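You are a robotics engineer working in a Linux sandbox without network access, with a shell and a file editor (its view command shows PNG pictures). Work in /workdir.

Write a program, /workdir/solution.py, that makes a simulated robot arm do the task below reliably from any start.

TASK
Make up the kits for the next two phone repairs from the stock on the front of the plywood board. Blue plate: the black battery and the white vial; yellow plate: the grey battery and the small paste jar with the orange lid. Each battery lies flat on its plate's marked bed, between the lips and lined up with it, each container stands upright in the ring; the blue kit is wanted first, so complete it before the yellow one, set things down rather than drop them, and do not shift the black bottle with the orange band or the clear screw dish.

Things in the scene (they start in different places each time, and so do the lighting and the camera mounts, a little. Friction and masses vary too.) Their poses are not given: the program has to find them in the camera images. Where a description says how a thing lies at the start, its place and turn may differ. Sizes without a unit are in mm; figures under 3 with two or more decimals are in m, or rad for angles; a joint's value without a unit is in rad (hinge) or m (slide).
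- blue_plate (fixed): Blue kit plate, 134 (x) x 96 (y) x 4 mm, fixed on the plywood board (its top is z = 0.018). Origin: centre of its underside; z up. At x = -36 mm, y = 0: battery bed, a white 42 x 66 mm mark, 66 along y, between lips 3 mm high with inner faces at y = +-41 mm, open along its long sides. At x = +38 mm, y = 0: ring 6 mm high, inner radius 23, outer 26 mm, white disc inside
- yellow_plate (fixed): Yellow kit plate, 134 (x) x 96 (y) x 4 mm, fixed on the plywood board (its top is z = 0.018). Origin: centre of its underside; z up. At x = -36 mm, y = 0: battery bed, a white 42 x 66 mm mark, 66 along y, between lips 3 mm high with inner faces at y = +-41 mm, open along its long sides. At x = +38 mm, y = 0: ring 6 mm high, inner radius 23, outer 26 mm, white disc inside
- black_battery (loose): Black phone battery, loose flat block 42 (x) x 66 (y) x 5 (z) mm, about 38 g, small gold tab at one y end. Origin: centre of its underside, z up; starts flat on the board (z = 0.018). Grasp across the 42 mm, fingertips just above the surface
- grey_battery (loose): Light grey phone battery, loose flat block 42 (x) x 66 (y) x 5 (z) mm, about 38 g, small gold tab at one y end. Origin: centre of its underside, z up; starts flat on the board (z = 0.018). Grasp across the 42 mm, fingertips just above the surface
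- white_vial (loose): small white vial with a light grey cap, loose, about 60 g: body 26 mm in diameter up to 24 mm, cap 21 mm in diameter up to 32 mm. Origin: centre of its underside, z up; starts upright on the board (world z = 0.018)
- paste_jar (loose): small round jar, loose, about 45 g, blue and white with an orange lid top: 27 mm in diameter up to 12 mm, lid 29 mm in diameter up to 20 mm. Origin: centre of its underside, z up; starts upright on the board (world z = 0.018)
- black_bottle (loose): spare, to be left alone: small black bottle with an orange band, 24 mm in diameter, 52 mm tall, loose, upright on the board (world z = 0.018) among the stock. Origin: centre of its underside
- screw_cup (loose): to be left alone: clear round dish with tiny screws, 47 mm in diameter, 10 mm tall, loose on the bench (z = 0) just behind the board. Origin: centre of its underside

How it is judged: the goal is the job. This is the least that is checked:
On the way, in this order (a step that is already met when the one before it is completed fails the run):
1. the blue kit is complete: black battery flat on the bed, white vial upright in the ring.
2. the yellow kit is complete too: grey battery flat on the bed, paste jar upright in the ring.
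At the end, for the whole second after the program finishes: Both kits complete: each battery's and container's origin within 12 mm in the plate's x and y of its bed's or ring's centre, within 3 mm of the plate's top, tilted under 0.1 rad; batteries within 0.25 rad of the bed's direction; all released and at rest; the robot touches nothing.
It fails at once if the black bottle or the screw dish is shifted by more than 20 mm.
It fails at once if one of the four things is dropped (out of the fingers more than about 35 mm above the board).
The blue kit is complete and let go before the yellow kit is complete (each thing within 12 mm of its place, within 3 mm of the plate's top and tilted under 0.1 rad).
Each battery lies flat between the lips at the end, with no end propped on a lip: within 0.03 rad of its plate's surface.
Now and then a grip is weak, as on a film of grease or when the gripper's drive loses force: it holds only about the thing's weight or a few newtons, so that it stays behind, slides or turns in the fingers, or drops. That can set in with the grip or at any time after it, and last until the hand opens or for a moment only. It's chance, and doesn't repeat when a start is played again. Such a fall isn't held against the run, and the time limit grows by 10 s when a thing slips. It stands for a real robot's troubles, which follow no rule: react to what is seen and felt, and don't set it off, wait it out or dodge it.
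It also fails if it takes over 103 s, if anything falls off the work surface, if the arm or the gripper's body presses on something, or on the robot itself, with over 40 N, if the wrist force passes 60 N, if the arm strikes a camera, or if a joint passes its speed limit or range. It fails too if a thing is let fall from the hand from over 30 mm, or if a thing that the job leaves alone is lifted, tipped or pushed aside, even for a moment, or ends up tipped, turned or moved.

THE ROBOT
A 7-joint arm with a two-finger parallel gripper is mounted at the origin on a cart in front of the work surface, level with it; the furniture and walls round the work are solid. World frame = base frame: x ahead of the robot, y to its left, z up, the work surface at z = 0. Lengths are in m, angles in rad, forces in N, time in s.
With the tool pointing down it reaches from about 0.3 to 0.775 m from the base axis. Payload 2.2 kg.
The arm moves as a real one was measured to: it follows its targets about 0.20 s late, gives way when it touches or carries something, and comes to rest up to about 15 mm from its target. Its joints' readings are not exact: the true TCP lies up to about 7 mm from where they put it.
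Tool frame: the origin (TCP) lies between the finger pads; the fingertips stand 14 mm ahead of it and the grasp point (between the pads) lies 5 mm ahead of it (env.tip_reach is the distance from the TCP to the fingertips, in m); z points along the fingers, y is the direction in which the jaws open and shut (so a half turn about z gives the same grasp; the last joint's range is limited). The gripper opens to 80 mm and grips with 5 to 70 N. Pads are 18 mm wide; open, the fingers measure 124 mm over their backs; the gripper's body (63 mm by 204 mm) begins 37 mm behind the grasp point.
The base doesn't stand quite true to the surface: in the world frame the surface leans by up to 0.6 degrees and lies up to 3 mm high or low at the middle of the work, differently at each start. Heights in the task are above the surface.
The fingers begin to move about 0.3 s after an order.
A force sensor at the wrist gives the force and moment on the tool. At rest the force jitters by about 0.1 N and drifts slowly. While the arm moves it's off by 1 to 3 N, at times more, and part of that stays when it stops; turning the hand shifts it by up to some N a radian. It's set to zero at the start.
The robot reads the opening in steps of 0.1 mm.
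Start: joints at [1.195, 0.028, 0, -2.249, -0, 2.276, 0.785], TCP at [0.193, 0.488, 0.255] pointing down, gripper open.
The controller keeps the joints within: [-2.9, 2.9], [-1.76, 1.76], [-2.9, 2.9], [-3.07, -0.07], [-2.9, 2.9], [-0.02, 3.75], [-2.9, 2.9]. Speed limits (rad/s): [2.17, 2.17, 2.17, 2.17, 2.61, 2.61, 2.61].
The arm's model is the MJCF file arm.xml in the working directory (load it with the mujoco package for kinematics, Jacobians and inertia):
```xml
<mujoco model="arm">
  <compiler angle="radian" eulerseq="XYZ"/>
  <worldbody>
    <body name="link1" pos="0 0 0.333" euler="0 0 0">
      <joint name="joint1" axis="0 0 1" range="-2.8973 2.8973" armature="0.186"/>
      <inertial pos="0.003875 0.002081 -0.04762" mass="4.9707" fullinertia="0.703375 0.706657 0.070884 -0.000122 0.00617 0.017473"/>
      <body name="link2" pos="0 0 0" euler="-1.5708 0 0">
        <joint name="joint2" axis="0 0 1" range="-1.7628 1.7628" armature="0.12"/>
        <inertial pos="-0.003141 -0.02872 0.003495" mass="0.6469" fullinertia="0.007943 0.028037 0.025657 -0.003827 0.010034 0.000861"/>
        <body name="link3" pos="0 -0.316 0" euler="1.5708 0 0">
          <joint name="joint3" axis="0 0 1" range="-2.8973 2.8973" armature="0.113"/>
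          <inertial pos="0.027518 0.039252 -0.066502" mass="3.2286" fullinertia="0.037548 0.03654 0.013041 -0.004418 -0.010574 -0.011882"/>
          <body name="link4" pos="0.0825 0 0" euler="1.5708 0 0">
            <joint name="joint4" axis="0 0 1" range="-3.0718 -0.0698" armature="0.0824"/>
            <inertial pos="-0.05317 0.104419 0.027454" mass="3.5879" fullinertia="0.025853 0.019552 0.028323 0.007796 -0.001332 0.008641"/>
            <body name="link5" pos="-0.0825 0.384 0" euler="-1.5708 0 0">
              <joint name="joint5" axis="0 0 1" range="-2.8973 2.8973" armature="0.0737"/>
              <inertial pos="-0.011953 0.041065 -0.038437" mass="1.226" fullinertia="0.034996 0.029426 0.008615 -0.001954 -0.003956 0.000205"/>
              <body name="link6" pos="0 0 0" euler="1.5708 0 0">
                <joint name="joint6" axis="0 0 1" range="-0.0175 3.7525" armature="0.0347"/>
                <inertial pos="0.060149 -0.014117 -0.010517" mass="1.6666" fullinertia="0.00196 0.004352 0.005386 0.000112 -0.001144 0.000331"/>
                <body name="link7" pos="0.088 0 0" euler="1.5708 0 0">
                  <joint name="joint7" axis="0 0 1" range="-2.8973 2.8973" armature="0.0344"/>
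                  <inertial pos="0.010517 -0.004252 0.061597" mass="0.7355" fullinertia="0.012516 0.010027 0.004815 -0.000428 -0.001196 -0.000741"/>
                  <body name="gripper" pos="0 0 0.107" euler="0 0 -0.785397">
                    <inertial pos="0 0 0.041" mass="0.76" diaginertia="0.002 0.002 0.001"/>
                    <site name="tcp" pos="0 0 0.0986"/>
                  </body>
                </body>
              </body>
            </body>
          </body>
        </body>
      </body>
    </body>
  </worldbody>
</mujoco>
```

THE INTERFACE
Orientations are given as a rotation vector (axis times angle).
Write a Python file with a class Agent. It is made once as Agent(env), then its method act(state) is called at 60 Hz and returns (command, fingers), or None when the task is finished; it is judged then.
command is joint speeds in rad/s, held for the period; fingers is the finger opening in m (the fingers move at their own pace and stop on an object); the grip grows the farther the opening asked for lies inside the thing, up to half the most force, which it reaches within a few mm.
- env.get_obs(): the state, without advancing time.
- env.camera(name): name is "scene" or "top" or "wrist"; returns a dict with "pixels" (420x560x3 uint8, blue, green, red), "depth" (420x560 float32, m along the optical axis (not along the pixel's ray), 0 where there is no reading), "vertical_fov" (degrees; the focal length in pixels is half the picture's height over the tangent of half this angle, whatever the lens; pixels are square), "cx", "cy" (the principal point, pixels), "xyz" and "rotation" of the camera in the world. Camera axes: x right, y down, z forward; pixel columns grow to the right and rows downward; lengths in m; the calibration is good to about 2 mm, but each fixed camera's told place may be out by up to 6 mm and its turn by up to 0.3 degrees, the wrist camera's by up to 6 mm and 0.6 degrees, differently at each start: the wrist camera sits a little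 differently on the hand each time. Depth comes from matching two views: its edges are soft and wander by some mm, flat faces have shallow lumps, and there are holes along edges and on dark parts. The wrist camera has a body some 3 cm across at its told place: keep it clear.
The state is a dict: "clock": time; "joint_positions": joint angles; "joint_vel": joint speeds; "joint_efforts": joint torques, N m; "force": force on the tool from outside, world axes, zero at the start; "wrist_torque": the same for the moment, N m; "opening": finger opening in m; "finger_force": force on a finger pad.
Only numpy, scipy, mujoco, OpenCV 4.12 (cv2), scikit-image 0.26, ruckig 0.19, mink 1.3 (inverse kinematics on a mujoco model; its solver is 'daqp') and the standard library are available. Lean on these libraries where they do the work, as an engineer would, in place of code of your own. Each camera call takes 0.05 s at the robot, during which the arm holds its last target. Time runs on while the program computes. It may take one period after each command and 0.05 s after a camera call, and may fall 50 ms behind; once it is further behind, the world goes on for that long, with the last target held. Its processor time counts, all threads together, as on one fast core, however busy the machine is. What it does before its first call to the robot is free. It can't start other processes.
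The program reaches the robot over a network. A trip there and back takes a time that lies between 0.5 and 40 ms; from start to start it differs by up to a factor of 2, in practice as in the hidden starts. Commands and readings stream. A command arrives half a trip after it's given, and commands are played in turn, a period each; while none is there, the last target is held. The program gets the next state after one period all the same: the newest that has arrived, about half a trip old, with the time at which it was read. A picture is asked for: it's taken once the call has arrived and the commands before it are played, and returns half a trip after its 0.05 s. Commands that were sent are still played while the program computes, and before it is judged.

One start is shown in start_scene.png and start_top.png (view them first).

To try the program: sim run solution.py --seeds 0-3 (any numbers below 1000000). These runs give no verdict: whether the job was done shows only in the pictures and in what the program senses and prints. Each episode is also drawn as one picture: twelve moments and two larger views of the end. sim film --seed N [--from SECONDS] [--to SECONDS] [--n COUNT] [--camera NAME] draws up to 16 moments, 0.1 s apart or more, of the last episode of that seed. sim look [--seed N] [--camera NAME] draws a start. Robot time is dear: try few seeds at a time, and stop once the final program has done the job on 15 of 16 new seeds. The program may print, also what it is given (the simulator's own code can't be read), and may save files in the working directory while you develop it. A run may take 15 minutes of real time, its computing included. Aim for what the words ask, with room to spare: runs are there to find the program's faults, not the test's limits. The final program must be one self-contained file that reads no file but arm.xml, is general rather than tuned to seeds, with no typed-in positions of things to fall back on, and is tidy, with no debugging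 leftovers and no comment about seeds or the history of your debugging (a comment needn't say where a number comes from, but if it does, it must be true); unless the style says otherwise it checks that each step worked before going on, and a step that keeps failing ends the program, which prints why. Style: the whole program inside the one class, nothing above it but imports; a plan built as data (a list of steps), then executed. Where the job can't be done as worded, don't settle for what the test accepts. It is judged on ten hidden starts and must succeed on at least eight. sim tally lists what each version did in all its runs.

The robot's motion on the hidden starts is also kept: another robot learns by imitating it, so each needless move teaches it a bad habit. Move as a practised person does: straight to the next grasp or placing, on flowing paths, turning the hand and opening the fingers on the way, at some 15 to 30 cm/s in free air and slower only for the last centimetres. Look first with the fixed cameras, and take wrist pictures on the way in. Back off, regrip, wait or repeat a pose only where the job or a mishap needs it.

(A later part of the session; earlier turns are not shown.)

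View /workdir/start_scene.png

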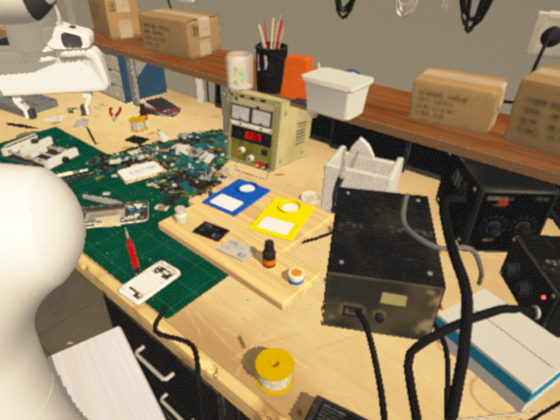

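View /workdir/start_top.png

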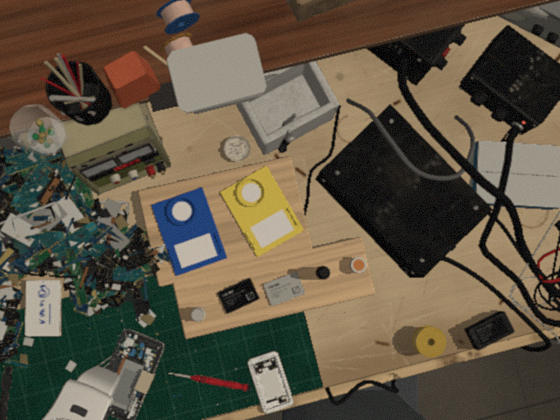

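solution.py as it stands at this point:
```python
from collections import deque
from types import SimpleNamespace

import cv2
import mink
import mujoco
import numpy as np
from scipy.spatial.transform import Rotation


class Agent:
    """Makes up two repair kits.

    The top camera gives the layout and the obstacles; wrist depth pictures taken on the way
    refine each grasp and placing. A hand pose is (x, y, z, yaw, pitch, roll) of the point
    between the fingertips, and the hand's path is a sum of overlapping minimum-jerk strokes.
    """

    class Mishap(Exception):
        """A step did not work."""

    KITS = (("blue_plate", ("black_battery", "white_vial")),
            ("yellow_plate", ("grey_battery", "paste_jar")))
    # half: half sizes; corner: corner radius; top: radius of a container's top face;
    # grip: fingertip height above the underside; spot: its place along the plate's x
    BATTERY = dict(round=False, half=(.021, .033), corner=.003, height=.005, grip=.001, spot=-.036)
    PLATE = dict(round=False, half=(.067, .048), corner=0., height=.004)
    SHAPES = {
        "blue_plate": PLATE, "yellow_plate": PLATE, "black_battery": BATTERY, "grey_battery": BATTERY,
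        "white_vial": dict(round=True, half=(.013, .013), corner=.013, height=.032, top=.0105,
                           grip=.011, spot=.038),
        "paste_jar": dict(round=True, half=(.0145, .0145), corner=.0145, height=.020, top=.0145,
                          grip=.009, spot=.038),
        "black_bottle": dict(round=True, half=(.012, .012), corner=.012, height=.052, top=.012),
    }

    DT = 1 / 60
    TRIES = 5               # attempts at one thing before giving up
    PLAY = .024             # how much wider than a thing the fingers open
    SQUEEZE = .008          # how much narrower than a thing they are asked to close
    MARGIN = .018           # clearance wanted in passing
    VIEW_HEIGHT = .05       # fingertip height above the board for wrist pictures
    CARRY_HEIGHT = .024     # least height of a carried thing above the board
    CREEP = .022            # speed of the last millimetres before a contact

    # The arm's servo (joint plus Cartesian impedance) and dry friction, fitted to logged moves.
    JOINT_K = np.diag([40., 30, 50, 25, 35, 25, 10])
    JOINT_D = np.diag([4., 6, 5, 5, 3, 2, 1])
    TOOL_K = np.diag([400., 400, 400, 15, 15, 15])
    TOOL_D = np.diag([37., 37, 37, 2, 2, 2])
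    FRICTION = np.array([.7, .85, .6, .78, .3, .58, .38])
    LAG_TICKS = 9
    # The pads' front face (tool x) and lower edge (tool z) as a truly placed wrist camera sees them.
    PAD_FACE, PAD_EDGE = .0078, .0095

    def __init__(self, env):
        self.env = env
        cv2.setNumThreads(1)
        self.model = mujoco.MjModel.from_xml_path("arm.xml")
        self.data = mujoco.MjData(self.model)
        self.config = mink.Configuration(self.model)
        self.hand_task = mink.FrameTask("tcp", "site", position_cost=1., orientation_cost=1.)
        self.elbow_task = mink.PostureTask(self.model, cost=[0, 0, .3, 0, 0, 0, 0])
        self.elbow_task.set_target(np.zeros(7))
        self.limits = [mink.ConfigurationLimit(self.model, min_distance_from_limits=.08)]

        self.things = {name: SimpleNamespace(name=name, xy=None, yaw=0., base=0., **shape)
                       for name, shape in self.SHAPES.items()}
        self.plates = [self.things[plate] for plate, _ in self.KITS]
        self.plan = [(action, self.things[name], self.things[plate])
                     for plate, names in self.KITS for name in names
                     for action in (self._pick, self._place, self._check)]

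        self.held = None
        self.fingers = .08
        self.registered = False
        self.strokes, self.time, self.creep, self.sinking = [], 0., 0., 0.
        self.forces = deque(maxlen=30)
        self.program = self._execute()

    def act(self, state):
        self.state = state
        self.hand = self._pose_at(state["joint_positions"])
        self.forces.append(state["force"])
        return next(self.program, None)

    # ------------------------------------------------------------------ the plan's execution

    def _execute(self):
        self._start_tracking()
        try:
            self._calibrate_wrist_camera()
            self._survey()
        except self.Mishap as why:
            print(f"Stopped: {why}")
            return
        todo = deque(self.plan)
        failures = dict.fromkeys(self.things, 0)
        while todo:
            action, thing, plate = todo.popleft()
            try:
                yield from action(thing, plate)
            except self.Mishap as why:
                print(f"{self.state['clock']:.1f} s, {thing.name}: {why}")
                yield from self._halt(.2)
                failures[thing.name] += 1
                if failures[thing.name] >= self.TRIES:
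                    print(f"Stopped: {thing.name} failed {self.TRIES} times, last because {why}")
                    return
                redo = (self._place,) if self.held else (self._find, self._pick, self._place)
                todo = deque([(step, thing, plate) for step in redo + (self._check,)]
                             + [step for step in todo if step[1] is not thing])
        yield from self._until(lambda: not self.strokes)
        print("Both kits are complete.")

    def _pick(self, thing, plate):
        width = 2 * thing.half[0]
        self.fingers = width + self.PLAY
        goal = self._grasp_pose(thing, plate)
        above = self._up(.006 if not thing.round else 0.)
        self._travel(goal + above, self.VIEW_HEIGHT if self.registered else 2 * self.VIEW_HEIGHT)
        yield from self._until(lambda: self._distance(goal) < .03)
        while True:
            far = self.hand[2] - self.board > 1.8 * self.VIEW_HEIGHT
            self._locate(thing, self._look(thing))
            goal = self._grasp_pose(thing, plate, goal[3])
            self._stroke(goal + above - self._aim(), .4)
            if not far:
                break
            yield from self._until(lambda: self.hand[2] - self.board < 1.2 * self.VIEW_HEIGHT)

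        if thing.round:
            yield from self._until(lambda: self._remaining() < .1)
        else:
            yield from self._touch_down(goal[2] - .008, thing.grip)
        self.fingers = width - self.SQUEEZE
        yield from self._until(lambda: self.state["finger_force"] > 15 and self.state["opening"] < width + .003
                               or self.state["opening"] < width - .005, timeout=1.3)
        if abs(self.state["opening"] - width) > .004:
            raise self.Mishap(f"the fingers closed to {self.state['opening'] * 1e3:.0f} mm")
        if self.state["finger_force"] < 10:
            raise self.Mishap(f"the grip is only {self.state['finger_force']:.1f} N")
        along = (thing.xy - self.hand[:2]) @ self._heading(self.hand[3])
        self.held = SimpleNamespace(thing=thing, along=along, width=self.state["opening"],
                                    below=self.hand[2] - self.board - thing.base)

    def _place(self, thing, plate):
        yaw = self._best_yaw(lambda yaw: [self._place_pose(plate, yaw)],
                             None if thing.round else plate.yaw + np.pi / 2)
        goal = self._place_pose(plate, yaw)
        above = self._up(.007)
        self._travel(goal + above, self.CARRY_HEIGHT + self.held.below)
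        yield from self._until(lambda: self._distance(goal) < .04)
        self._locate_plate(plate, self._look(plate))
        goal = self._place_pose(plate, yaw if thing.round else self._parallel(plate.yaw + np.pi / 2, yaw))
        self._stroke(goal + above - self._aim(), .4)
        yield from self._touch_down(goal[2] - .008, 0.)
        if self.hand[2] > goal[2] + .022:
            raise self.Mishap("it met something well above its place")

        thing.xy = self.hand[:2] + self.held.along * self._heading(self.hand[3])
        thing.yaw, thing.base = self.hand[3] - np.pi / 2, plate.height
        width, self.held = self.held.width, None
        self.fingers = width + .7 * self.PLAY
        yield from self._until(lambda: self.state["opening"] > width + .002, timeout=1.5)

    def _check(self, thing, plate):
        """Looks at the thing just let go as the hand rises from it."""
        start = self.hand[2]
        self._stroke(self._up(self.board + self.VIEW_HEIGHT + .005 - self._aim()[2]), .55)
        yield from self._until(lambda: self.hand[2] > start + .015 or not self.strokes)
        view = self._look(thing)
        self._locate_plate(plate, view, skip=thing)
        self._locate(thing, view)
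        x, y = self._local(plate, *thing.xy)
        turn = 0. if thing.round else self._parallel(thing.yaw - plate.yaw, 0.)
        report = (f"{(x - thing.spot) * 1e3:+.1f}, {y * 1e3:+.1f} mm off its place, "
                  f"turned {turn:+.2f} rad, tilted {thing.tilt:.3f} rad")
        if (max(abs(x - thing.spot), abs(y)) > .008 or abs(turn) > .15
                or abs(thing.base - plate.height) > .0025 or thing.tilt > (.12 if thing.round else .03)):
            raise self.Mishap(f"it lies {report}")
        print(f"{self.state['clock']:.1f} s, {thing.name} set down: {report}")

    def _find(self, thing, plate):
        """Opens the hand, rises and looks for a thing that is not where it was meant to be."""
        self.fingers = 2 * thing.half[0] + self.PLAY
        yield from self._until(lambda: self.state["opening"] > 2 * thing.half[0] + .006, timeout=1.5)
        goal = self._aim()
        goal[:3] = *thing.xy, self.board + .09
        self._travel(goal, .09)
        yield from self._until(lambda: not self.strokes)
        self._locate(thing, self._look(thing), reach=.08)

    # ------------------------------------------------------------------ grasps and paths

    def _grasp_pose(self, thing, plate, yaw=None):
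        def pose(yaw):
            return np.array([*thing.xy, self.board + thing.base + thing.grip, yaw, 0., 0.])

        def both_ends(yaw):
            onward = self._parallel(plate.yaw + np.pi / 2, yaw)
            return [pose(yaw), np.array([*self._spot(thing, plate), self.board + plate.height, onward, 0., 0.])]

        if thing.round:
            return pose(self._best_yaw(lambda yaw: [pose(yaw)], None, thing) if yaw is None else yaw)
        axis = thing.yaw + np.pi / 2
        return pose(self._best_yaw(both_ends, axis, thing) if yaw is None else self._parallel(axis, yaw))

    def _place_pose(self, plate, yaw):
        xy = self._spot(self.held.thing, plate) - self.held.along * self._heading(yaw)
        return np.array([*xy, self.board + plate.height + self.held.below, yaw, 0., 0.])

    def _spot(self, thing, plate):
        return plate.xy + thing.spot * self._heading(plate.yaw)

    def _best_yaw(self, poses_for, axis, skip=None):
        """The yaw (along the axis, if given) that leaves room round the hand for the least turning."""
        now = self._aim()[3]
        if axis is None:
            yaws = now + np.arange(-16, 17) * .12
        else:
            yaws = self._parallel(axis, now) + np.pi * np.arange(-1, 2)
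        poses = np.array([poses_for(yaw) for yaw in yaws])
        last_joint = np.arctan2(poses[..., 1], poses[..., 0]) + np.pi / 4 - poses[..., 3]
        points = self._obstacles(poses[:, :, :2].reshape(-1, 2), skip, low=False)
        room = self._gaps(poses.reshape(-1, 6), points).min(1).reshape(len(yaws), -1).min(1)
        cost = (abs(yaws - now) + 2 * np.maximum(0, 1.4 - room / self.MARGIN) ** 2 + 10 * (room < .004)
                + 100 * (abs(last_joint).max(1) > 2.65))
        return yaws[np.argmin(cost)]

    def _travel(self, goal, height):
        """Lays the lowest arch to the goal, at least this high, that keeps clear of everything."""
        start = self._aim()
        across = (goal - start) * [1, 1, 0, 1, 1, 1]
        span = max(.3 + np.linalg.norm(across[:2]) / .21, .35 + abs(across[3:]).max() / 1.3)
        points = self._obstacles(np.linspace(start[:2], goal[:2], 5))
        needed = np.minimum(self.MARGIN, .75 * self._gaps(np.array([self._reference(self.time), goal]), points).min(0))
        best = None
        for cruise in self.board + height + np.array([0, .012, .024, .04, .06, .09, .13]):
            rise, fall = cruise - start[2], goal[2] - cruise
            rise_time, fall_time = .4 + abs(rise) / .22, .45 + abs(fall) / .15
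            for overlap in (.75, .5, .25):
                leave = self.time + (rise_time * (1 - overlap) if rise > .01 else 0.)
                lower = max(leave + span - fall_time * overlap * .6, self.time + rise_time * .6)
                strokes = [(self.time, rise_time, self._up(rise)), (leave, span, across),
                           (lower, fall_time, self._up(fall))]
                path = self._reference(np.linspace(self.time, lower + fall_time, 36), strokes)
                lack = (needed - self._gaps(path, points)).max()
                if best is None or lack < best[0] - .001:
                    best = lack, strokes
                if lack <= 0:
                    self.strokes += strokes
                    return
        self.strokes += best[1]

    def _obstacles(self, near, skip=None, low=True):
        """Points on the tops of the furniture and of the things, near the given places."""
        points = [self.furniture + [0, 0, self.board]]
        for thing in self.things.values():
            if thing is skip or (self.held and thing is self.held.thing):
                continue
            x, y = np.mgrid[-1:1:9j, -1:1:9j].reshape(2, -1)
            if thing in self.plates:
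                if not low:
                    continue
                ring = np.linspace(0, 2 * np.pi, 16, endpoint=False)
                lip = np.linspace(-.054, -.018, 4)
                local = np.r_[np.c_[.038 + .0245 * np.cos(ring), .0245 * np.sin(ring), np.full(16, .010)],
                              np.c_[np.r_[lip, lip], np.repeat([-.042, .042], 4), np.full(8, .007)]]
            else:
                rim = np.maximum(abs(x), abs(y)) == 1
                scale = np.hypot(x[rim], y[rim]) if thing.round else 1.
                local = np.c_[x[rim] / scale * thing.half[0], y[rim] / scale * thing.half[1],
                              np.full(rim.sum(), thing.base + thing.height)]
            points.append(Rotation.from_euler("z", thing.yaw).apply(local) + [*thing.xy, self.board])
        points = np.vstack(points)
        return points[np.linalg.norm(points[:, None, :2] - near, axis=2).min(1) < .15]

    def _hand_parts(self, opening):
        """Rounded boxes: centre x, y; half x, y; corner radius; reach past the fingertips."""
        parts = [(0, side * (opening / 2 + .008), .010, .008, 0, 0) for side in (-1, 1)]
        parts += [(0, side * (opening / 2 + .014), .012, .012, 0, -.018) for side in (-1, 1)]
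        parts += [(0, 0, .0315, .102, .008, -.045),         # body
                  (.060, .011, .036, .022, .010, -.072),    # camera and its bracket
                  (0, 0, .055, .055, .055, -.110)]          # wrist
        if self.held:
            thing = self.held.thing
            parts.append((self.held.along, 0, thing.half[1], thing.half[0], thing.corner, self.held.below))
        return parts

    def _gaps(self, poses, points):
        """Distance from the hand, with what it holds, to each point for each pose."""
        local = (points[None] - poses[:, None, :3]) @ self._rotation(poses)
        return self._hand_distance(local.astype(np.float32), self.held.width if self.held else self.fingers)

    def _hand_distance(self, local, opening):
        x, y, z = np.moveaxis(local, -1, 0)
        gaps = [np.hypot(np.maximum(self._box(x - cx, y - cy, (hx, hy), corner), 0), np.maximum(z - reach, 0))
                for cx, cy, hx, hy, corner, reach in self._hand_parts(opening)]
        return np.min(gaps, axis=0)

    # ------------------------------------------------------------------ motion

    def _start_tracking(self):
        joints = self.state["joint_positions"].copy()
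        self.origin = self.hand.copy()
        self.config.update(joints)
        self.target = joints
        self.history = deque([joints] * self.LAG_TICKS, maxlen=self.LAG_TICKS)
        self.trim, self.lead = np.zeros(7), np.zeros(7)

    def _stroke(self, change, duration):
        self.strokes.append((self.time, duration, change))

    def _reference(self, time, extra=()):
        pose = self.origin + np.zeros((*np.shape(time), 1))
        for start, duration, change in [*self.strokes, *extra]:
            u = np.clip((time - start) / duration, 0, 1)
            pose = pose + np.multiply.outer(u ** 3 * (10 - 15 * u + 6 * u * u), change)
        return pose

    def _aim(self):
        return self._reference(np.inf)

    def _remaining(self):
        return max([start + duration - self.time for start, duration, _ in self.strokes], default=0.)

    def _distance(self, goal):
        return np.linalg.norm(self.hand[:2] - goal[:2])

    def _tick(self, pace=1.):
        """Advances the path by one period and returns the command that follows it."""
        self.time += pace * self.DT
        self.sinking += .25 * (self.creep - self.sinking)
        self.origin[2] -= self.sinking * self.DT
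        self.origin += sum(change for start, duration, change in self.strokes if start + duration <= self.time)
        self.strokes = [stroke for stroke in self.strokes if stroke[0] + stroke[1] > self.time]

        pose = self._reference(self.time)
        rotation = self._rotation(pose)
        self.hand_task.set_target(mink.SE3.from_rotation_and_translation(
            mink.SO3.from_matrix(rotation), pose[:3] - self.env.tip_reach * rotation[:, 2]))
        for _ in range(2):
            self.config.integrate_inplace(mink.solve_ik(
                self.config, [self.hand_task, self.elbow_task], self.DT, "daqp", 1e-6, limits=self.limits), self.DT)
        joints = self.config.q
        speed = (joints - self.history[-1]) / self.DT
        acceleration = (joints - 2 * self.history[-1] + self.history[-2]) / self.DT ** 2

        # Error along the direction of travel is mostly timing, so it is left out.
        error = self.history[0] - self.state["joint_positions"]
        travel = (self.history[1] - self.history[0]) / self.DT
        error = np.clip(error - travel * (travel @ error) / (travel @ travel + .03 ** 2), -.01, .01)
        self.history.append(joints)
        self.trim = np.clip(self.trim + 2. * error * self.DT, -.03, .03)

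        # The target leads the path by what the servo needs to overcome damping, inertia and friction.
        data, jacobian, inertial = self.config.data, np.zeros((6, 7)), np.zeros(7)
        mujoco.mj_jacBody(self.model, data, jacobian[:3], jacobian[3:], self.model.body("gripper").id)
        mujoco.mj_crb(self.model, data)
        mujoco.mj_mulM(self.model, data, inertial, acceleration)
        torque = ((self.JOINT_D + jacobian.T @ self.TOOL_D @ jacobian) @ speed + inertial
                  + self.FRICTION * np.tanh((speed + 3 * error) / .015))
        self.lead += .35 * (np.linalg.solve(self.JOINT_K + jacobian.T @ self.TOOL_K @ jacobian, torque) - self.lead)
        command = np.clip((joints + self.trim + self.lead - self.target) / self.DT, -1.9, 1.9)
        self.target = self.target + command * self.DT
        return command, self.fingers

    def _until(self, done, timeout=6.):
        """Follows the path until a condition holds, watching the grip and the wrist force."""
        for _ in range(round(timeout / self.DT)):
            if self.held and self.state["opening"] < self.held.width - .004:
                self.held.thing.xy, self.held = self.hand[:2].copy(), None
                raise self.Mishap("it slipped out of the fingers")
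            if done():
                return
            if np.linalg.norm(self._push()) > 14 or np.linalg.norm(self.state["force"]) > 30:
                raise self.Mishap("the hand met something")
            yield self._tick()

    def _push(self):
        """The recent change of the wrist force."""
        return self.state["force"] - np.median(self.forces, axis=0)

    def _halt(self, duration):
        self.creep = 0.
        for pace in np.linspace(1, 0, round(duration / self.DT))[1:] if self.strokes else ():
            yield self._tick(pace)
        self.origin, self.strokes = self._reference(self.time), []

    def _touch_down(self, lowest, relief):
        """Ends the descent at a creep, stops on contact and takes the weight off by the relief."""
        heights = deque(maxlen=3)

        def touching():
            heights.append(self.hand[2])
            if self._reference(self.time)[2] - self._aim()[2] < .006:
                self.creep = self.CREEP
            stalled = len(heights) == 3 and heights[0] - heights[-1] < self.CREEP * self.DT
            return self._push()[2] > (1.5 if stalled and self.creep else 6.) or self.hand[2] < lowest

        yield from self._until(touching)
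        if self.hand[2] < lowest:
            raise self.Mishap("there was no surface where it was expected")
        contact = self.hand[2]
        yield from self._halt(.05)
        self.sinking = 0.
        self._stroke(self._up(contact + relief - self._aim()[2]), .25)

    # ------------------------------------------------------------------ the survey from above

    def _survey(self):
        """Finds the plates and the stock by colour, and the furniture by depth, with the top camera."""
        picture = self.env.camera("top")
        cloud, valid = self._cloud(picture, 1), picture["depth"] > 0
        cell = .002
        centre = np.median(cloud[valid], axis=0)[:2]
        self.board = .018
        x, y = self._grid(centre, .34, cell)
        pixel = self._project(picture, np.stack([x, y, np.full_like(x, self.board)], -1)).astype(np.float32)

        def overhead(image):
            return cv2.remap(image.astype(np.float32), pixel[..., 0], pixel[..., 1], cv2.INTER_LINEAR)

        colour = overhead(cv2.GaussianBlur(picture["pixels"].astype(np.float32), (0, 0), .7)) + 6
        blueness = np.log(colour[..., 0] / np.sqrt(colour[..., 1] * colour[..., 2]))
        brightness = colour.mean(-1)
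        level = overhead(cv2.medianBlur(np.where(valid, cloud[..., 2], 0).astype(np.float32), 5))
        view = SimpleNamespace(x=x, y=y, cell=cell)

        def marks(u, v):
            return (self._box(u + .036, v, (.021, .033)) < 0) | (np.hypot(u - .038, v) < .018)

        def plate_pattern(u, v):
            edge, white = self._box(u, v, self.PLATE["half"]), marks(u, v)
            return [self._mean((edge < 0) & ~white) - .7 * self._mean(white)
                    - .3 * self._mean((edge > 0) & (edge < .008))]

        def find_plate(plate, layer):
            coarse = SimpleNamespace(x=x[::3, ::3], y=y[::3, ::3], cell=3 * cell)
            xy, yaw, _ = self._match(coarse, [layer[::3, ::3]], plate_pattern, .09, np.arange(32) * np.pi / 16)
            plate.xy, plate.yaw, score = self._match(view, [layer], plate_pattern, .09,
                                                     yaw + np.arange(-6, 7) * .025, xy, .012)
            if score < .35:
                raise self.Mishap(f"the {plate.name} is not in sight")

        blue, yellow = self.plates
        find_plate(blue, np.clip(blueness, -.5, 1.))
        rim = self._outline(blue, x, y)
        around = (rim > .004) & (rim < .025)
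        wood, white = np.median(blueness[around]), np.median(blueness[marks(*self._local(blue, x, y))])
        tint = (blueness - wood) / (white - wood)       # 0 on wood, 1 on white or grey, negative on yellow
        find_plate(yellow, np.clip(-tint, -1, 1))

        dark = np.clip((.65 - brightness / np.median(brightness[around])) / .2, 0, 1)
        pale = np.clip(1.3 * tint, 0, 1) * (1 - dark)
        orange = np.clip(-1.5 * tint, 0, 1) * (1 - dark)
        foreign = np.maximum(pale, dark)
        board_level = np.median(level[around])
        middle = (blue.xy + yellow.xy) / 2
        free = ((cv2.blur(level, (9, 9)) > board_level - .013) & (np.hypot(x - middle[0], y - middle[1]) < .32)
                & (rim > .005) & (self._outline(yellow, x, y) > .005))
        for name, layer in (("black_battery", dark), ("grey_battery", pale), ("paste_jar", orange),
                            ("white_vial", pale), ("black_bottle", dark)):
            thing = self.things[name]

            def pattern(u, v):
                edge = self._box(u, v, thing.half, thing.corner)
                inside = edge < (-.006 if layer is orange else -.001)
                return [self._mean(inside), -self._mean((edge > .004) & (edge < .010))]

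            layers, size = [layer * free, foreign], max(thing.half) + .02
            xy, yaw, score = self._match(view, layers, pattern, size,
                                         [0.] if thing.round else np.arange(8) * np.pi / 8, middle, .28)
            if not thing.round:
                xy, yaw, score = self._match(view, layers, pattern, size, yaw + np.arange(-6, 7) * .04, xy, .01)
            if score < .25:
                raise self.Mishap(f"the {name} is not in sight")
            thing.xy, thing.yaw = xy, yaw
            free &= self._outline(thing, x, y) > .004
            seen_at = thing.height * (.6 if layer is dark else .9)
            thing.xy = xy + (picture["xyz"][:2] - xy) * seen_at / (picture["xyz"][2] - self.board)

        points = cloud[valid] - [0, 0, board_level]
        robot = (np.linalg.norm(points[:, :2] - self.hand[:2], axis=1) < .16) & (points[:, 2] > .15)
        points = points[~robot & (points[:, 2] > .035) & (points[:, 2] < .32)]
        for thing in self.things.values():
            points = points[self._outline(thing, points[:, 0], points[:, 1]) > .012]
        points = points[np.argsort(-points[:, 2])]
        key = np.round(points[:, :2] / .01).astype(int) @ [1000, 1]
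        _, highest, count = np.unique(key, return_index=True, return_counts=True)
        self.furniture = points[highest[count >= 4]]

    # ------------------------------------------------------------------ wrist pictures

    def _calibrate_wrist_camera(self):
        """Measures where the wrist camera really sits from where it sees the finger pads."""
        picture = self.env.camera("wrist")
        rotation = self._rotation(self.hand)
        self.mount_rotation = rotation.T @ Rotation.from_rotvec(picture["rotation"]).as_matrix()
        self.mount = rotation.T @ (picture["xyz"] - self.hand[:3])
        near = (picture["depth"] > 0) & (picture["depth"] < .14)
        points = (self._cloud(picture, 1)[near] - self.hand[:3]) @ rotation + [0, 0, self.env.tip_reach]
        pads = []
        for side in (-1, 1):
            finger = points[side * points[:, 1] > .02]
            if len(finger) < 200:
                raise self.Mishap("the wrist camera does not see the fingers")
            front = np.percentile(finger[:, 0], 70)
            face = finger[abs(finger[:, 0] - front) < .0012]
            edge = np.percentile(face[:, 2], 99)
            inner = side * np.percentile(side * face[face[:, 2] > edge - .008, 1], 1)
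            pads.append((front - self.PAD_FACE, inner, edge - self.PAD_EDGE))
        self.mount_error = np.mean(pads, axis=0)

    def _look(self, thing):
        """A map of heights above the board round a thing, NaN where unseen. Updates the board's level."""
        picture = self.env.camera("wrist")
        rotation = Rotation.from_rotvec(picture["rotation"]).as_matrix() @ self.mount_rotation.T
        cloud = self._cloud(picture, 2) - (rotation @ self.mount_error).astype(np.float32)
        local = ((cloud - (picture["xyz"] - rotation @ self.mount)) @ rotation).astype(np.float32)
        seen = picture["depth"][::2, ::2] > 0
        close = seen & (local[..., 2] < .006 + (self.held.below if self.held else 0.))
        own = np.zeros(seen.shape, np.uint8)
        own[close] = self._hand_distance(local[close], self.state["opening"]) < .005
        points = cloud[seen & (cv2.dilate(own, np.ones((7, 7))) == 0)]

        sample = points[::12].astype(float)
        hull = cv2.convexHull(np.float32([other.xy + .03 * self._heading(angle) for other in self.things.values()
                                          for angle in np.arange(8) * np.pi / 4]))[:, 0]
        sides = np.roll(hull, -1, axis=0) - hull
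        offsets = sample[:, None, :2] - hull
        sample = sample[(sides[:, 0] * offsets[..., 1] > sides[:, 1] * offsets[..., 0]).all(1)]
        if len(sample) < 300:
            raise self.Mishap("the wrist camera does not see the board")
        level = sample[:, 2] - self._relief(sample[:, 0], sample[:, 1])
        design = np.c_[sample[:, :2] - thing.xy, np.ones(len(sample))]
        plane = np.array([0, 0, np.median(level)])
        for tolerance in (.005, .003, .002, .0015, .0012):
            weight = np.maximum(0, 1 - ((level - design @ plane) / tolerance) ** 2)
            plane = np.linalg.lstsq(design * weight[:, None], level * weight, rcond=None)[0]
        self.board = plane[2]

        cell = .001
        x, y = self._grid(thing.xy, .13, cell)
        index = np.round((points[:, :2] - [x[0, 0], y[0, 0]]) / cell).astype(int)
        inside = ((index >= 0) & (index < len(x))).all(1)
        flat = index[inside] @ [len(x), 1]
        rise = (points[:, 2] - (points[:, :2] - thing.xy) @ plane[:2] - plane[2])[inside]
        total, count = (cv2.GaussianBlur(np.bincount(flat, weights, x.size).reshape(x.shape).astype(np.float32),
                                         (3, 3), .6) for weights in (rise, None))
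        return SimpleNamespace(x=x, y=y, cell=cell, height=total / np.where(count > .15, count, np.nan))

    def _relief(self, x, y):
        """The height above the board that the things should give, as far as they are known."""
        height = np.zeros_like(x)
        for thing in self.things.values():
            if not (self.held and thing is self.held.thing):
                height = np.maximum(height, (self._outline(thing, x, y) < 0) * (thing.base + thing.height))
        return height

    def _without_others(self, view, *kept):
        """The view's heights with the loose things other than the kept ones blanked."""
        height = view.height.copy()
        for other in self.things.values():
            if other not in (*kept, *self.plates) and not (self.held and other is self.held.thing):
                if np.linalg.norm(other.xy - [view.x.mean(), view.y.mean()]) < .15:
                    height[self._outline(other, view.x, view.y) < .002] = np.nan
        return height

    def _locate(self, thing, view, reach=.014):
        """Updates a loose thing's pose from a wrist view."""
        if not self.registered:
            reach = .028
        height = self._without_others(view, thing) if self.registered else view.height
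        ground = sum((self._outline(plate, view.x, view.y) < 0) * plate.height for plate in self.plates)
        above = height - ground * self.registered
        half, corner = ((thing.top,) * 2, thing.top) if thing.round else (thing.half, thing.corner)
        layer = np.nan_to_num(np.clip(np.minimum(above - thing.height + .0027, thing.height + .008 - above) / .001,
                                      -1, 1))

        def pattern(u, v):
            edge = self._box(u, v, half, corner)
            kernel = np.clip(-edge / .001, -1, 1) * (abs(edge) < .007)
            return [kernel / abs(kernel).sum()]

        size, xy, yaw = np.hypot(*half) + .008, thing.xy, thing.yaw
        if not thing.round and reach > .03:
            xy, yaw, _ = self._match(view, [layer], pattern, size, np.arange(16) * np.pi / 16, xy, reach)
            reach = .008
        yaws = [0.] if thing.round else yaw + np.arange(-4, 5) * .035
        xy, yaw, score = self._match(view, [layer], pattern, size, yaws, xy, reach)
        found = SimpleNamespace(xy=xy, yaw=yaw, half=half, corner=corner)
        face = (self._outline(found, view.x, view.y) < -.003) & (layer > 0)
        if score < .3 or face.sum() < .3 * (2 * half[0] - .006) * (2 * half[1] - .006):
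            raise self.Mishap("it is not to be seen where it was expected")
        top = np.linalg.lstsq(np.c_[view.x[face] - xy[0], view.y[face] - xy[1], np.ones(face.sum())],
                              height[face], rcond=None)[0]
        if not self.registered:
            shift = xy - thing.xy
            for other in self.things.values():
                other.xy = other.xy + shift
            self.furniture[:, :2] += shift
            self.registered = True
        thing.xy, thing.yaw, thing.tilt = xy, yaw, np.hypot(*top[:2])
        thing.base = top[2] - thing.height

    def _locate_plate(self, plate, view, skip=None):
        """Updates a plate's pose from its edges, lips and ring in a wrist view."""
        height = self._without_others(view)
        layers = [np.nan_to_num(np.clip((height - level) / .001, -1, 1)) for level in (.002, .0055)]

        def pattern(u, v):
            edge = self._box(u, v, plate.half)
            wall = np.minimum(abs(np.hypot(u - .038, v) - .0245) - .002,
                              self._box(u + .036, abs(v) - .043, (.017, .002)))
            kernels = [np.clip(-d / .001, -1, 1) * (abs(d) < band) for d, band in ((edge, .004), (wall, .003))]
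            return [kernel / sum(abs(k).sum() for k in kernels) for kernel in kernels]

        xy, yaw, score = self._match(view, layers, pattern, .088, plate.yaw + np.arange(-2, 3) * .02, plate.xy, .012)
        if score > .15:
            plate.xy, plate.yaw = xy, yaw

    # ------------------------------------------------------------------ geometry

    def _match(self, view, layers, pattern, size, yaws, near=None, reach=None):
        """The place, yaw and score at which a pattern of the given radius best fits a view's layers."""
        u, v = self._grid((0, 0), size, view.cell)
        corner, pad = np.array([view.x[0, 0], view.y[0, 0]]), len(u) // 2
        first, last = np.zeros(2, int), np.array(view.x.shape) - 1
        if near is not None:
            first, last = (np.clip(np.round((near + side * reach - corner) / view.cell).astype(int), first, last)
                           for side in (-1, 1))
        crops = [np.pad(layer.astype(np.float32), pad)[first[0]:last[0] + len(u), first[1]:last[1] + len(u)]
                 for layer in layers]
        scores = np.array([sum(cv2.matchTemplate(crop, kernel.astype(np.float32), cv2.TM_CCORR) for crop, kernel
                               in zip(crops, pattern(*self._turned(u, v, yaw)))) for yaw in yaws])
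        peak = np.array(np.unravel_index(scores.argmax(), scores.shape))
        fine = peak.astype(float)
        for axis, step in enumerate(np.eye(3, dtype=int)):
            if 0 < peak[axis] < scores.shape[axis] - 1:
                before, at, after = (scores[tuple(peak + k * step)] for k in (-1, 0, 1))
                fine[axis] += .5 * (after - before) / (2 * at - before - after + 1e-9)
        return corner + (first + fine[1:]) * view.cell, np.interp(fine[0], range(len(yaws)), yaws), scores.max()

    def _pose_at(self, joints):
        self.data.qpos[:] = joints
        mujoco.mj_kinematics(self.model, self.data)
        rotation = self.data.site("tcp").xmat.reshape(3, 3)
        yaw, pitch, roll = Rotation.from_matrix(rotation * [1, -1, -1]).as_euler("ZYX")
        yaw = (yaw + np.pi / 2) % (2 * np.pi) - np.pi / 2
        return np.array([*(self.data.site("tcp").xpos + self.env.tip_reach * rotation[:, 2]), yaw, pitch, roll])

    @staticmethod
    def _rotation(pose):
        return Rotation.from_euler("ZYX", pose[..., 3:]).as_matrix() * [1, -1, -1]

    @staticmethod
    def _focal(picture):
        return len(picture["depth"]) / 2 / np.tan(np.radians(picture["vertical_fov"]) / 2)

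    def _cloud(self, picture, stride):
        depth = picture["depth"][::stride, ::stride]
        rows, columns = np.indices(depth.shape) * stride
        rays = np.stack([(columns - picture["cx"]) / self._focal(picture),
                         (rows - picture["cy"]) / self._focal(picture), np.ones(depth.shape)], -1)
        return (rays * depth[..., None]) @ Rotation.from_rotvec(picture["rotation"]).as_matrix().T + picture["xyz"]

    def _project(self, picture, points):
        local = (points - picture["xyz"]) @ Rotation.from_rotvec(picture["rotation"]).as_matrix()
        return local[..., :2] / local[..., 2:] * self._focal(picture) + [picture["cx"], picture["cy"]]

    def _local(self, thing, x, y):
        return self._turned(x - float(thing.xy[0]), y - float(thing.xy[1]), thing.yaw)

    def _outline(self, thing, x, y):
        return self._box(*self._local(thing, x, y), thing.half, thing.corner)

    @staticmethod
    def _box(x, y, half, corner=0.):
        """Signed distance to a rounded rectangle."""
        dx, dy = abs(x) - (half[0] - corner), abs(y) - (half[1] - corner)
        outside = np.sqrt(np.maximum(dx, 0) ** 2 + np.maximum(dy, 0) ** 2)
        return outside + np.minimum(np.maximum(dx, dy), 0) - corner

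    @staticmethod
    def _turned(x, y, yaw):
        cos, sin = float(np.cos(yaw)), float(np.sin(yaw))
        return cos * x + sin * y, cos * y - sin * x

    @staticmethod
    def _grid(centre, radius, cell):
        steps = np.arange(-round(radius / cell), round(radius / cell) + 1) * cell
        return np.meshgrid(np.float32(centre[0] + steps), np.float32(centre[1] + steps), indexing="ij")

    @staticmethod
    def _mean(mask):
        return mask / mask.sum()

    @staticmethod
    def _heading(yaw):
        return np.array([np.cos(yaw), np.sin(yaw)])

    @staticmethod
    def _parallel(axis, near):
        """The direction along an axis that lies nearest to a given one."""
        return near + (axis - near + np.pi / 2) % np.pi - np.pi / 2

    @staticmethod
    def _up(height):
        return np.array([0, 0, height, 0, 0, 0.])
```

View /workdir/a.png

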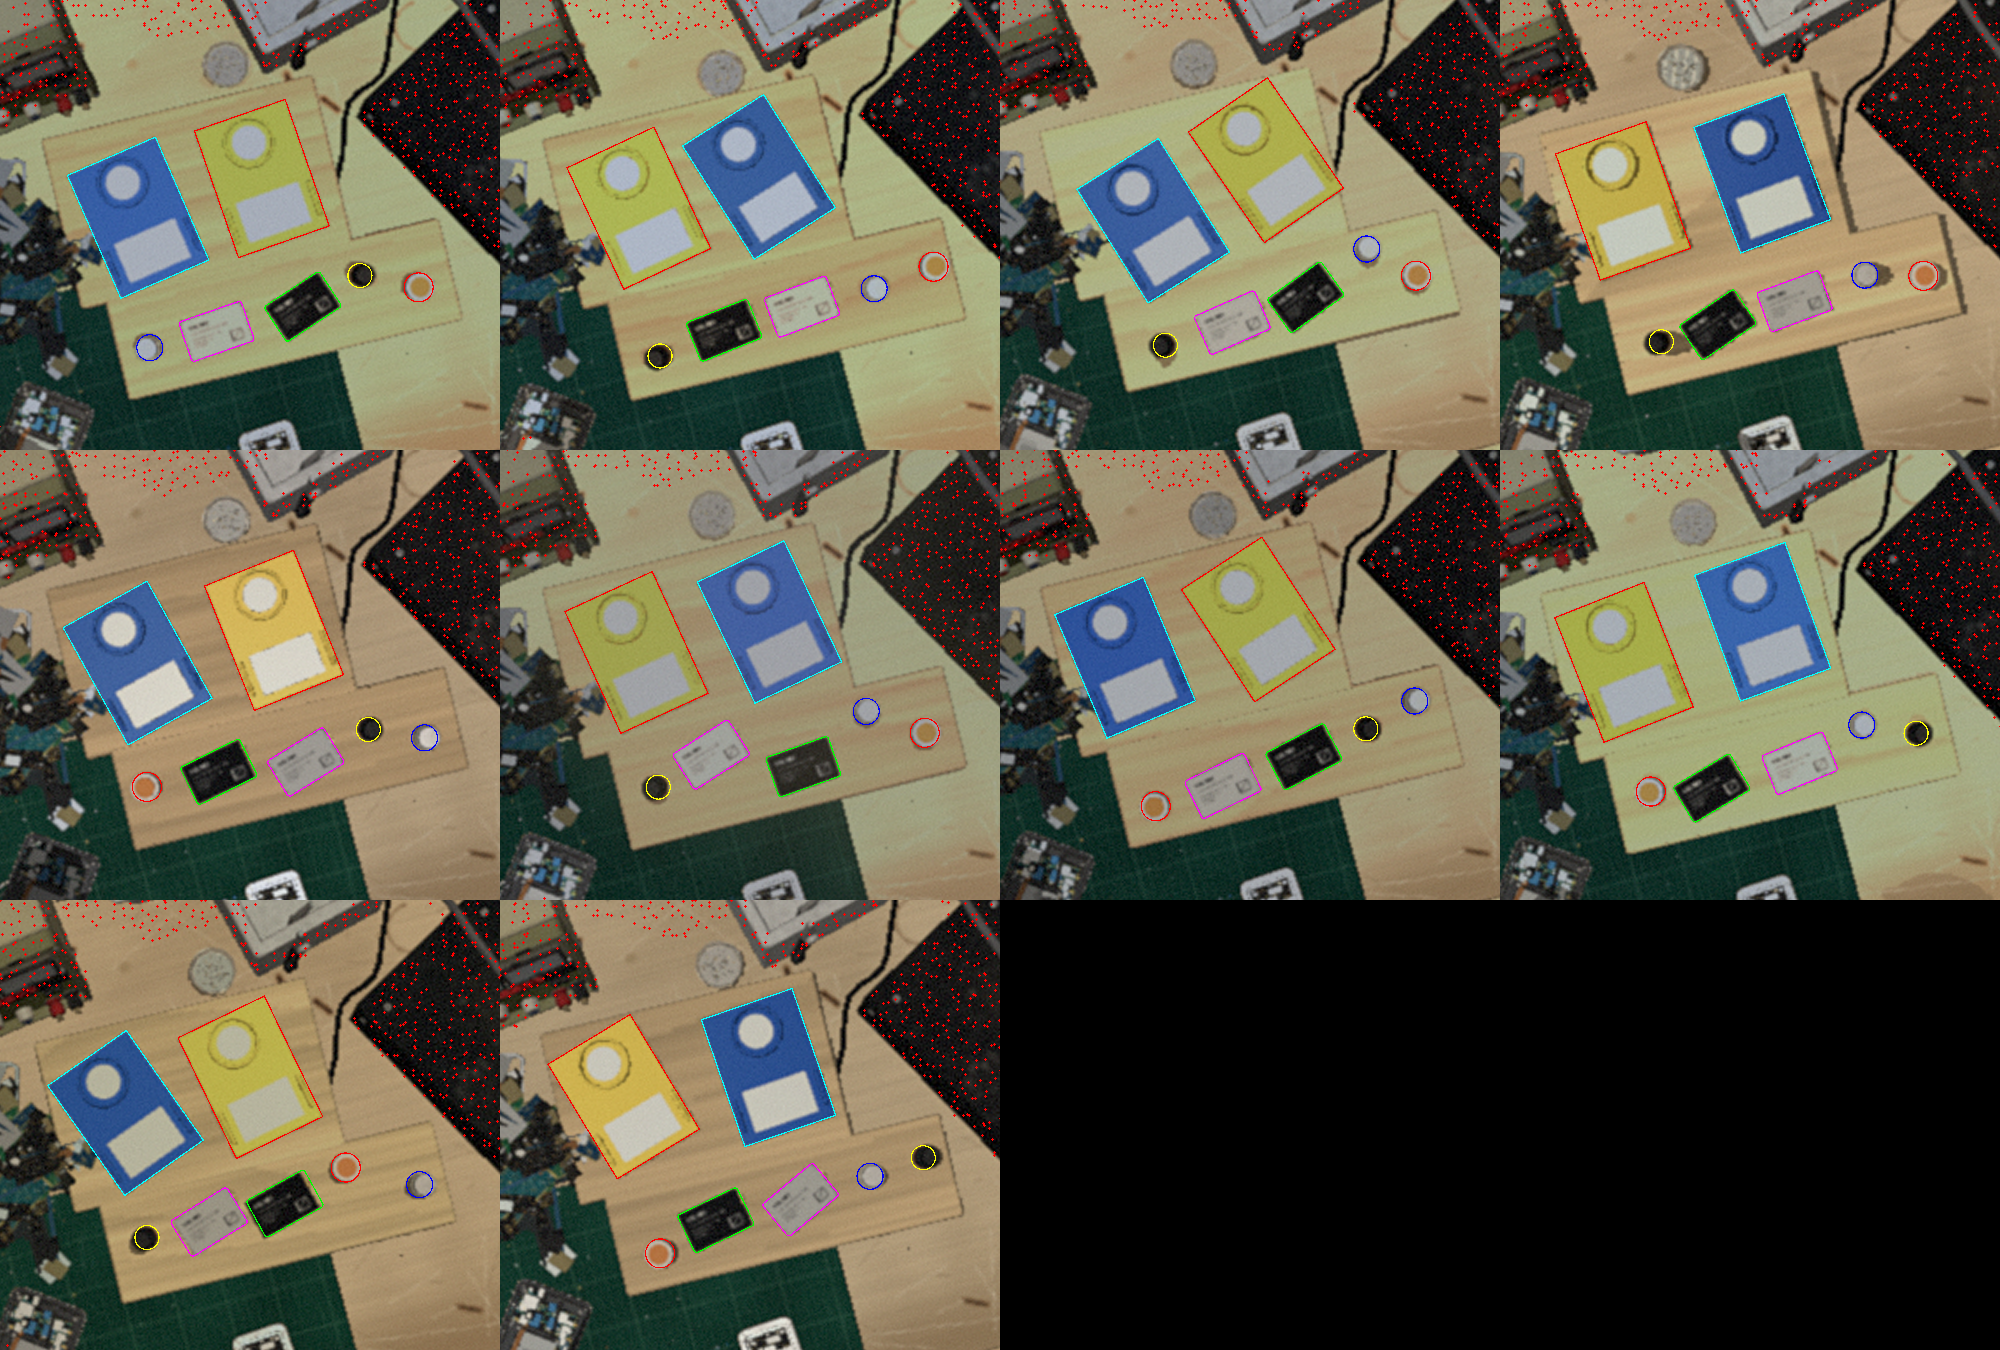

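```bash
cd /workdir; mkdir -p logs; cat > devtail.py <<'E'

import pickle as _pk, time as _t, copy as _c, traceback as _tb
_Base=Agent
class _Env:
    def __init__(s,env,a): s.e=env; s.a=a; s.tip_reach=env.tip_reach
    def camera(s,n):
        p=s.e.camera(n); a=s.a
        a.pics.append(dict(n=n,p=p,state=a.state,hand=a.hand.copy(),things=_c.deepcopy(a.things),held=a.held and (a.held.thing.name,a.held.along,a.held.width,a.held.below),reg=a.registered,board=getattr(a,'board',0)))
        return p
class Agent(_Base):
    def __init__(s,env):
        s.pics=[]; s.log=[]; s.ev=[]
        super().__init__(_Env(env,s))
    def _touch_down(s,lowest,relief,*a):
        yield from super()._touch_down(lowest,relief,*a)
        print('   touch %.1f mm above expected, push %s'%((s._aim()[2]-relief-lowest-.008+relief)*1e3,np.round(s._push(),1)))
    def _locate(s,thing,view,*a,**k):
        xy=thing.xy.copy(); yaw=thing.yaw
        r=super()._locate(thing,view,*a,**k)
        print('   %.2f locate'%s.state['clock'],thing.name,np.round((thing.xy-xy)*1e3,1),'%.3f base %.1f tilt %.3f score %.2f h %.0f board %.1f'%(thing.yaw-yaw,thing.base*1e3,thing.tilt,s.sc,(s.hand[2]-s.board)*1e3,s.board*1e3))
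        return r
    def _locate_plate(s,thing,view,*a,**k):
        xy=thing.xy.copy(); yaw=thing.yaw
        super()._locate_plate(thing,view,*a,**k)
        print('   %.2f plate'%s.state['clock'],thing.name,np.round((thing.xy-xy)*1e3,1),'%.3f score %.2f h %.0f board %.1f'%(thing.yaw-yaw,s.sc,(s.hand[2]-s.board)*1e3,s.board*1e3))
    def _match(s,*a,**k):
        r=super()._match(*a,**k); s.sc=r[2]; return r
    def _place(s,thing,plate):
        print('   held along %.1f below %.1f width %.1f yaw %.2f'%(s.held.along*1e3,s.held.below*1e3,s.held.width*1e3,s.hand[3]))
        yield from super()._place(thing,plate)
    def act(s,st):
        t=_t.process_time()
        try: r=super().act(st)
        except Exception: print(_tb.format_exc()); r=None
        s.log.append((st,s.hand,s._reference(s.time),r,_t.process_time()-t))
        if r is None:
            k=int(s.pics[1]['p']['xyz'][0]*1e6); print('log',k,np.round(s.mount_error*1e3,1))
            _pk.dump((s.log,s.pics),open('logs/%d.pk'%k,'wb'))
        return r
E
cat > dev.sh <<'E'
cat solution.py devtail.py > dev.py; sim run dev.py --seeds $1
E
sed -i 's/if score < .35:/if score < .25:/' solution.py
sh dev.sh 0
```

```text
seed 0: ran (18.17 s, 0.37 s of it while the program computed)
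  peaks (forces smoothed over 0.04 s; joint_speed as a share of its limit): {'wrist_N': 13.65, 'joint_speed': 0.63}
  printed:
       1.70 locate black_battery [ 2.7 -0.7] -0.010 base -0.1 tilt 0.003 score 0.92 h 96 board 23.9
       2.23 locate black_battery [-0.  -0.8] 0.006 base -0.1 tilt 0.004 score 0.96 h 58 board 23.7
       touch 0.0 mm above expected, push [-8.9 -6.1 18.8]
    3.1 s, black_battery: the hand met something
       4.26 locate black_battery [0.1 0.3] -0.004 base -0.1 tilt 0.002 score 0.94 h 90 board 23.8
       4.26 locate black_battery [0.1 0.2] 0.003 base -0.1 tilt 0.004 score 0.96 h 90 board 23.8
       touch 0.0 mm above expected, push [-6.1 -4.3 13.5]
    5.8 s, black_battery: the hand met something
       6.93 locate black_battery [-0.3 -0.3] -0.005 base -0.1 tilt 0.004 score 0.94 h 89 board 23.8
       6.93 locate black_battery [0.1 0.3] 0.003 base -0.1 tilt 0.005 score 0.94 h 89 board 23.8
       touch 0.1 mm above expected, push [-6.  -4.2 13.2]
    8.4 s, black_battery: the hand met something
       9.57 locate black_battery [-0.  -0.2] -0.001 base -0.1 tilt 0.007 score 0.95 h 89 board 23.8
       9.57 locate black_battery [0.  0.2] 0.003 base -0.1 tilt 0.002 score 0.94 h 89 board 23.8
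       touch 0.0 mm above expected, push [-3.4 -2.1 10.1]
       held along -0.2 below 0.6 width 41.5 yaw 2.02
       12.49 plate blue_plate [-0.6 -0.2] 0.019 score 0.19 h 25 board 24.2
       touch -1.2 mm above expected, push [-0.9 -0.4  4.7]
    13.9 s, black_battery: the hand met something
       14.95 locate black_battery [ 1.9 -0.8] -0.004 base 3.9 tilt 0.002 score 0.94 h 90 board 23.7
       14.95 locate black_battery [-0.4  0. ] -0.001 base 3.8 tilt 0.002 score 0.93 h 90 board 23.7
       15.64 locate black_battery [-0.   0.2] -0.002 base 3.9 tilt 0.001 score 0.96 h 59 board 23.7
       touch 0.1 mm above expected, push [-7.7 -3.  13.5]
    16.6 s, black_battery: the hand met something
    Stopped: black_battery failed 5 times, last because the hand met something
    log 423847 [-2.9  3.  -2.5]
seed 0 drawn, picture: /workdir/pics/film_13_0.png
1 run
```

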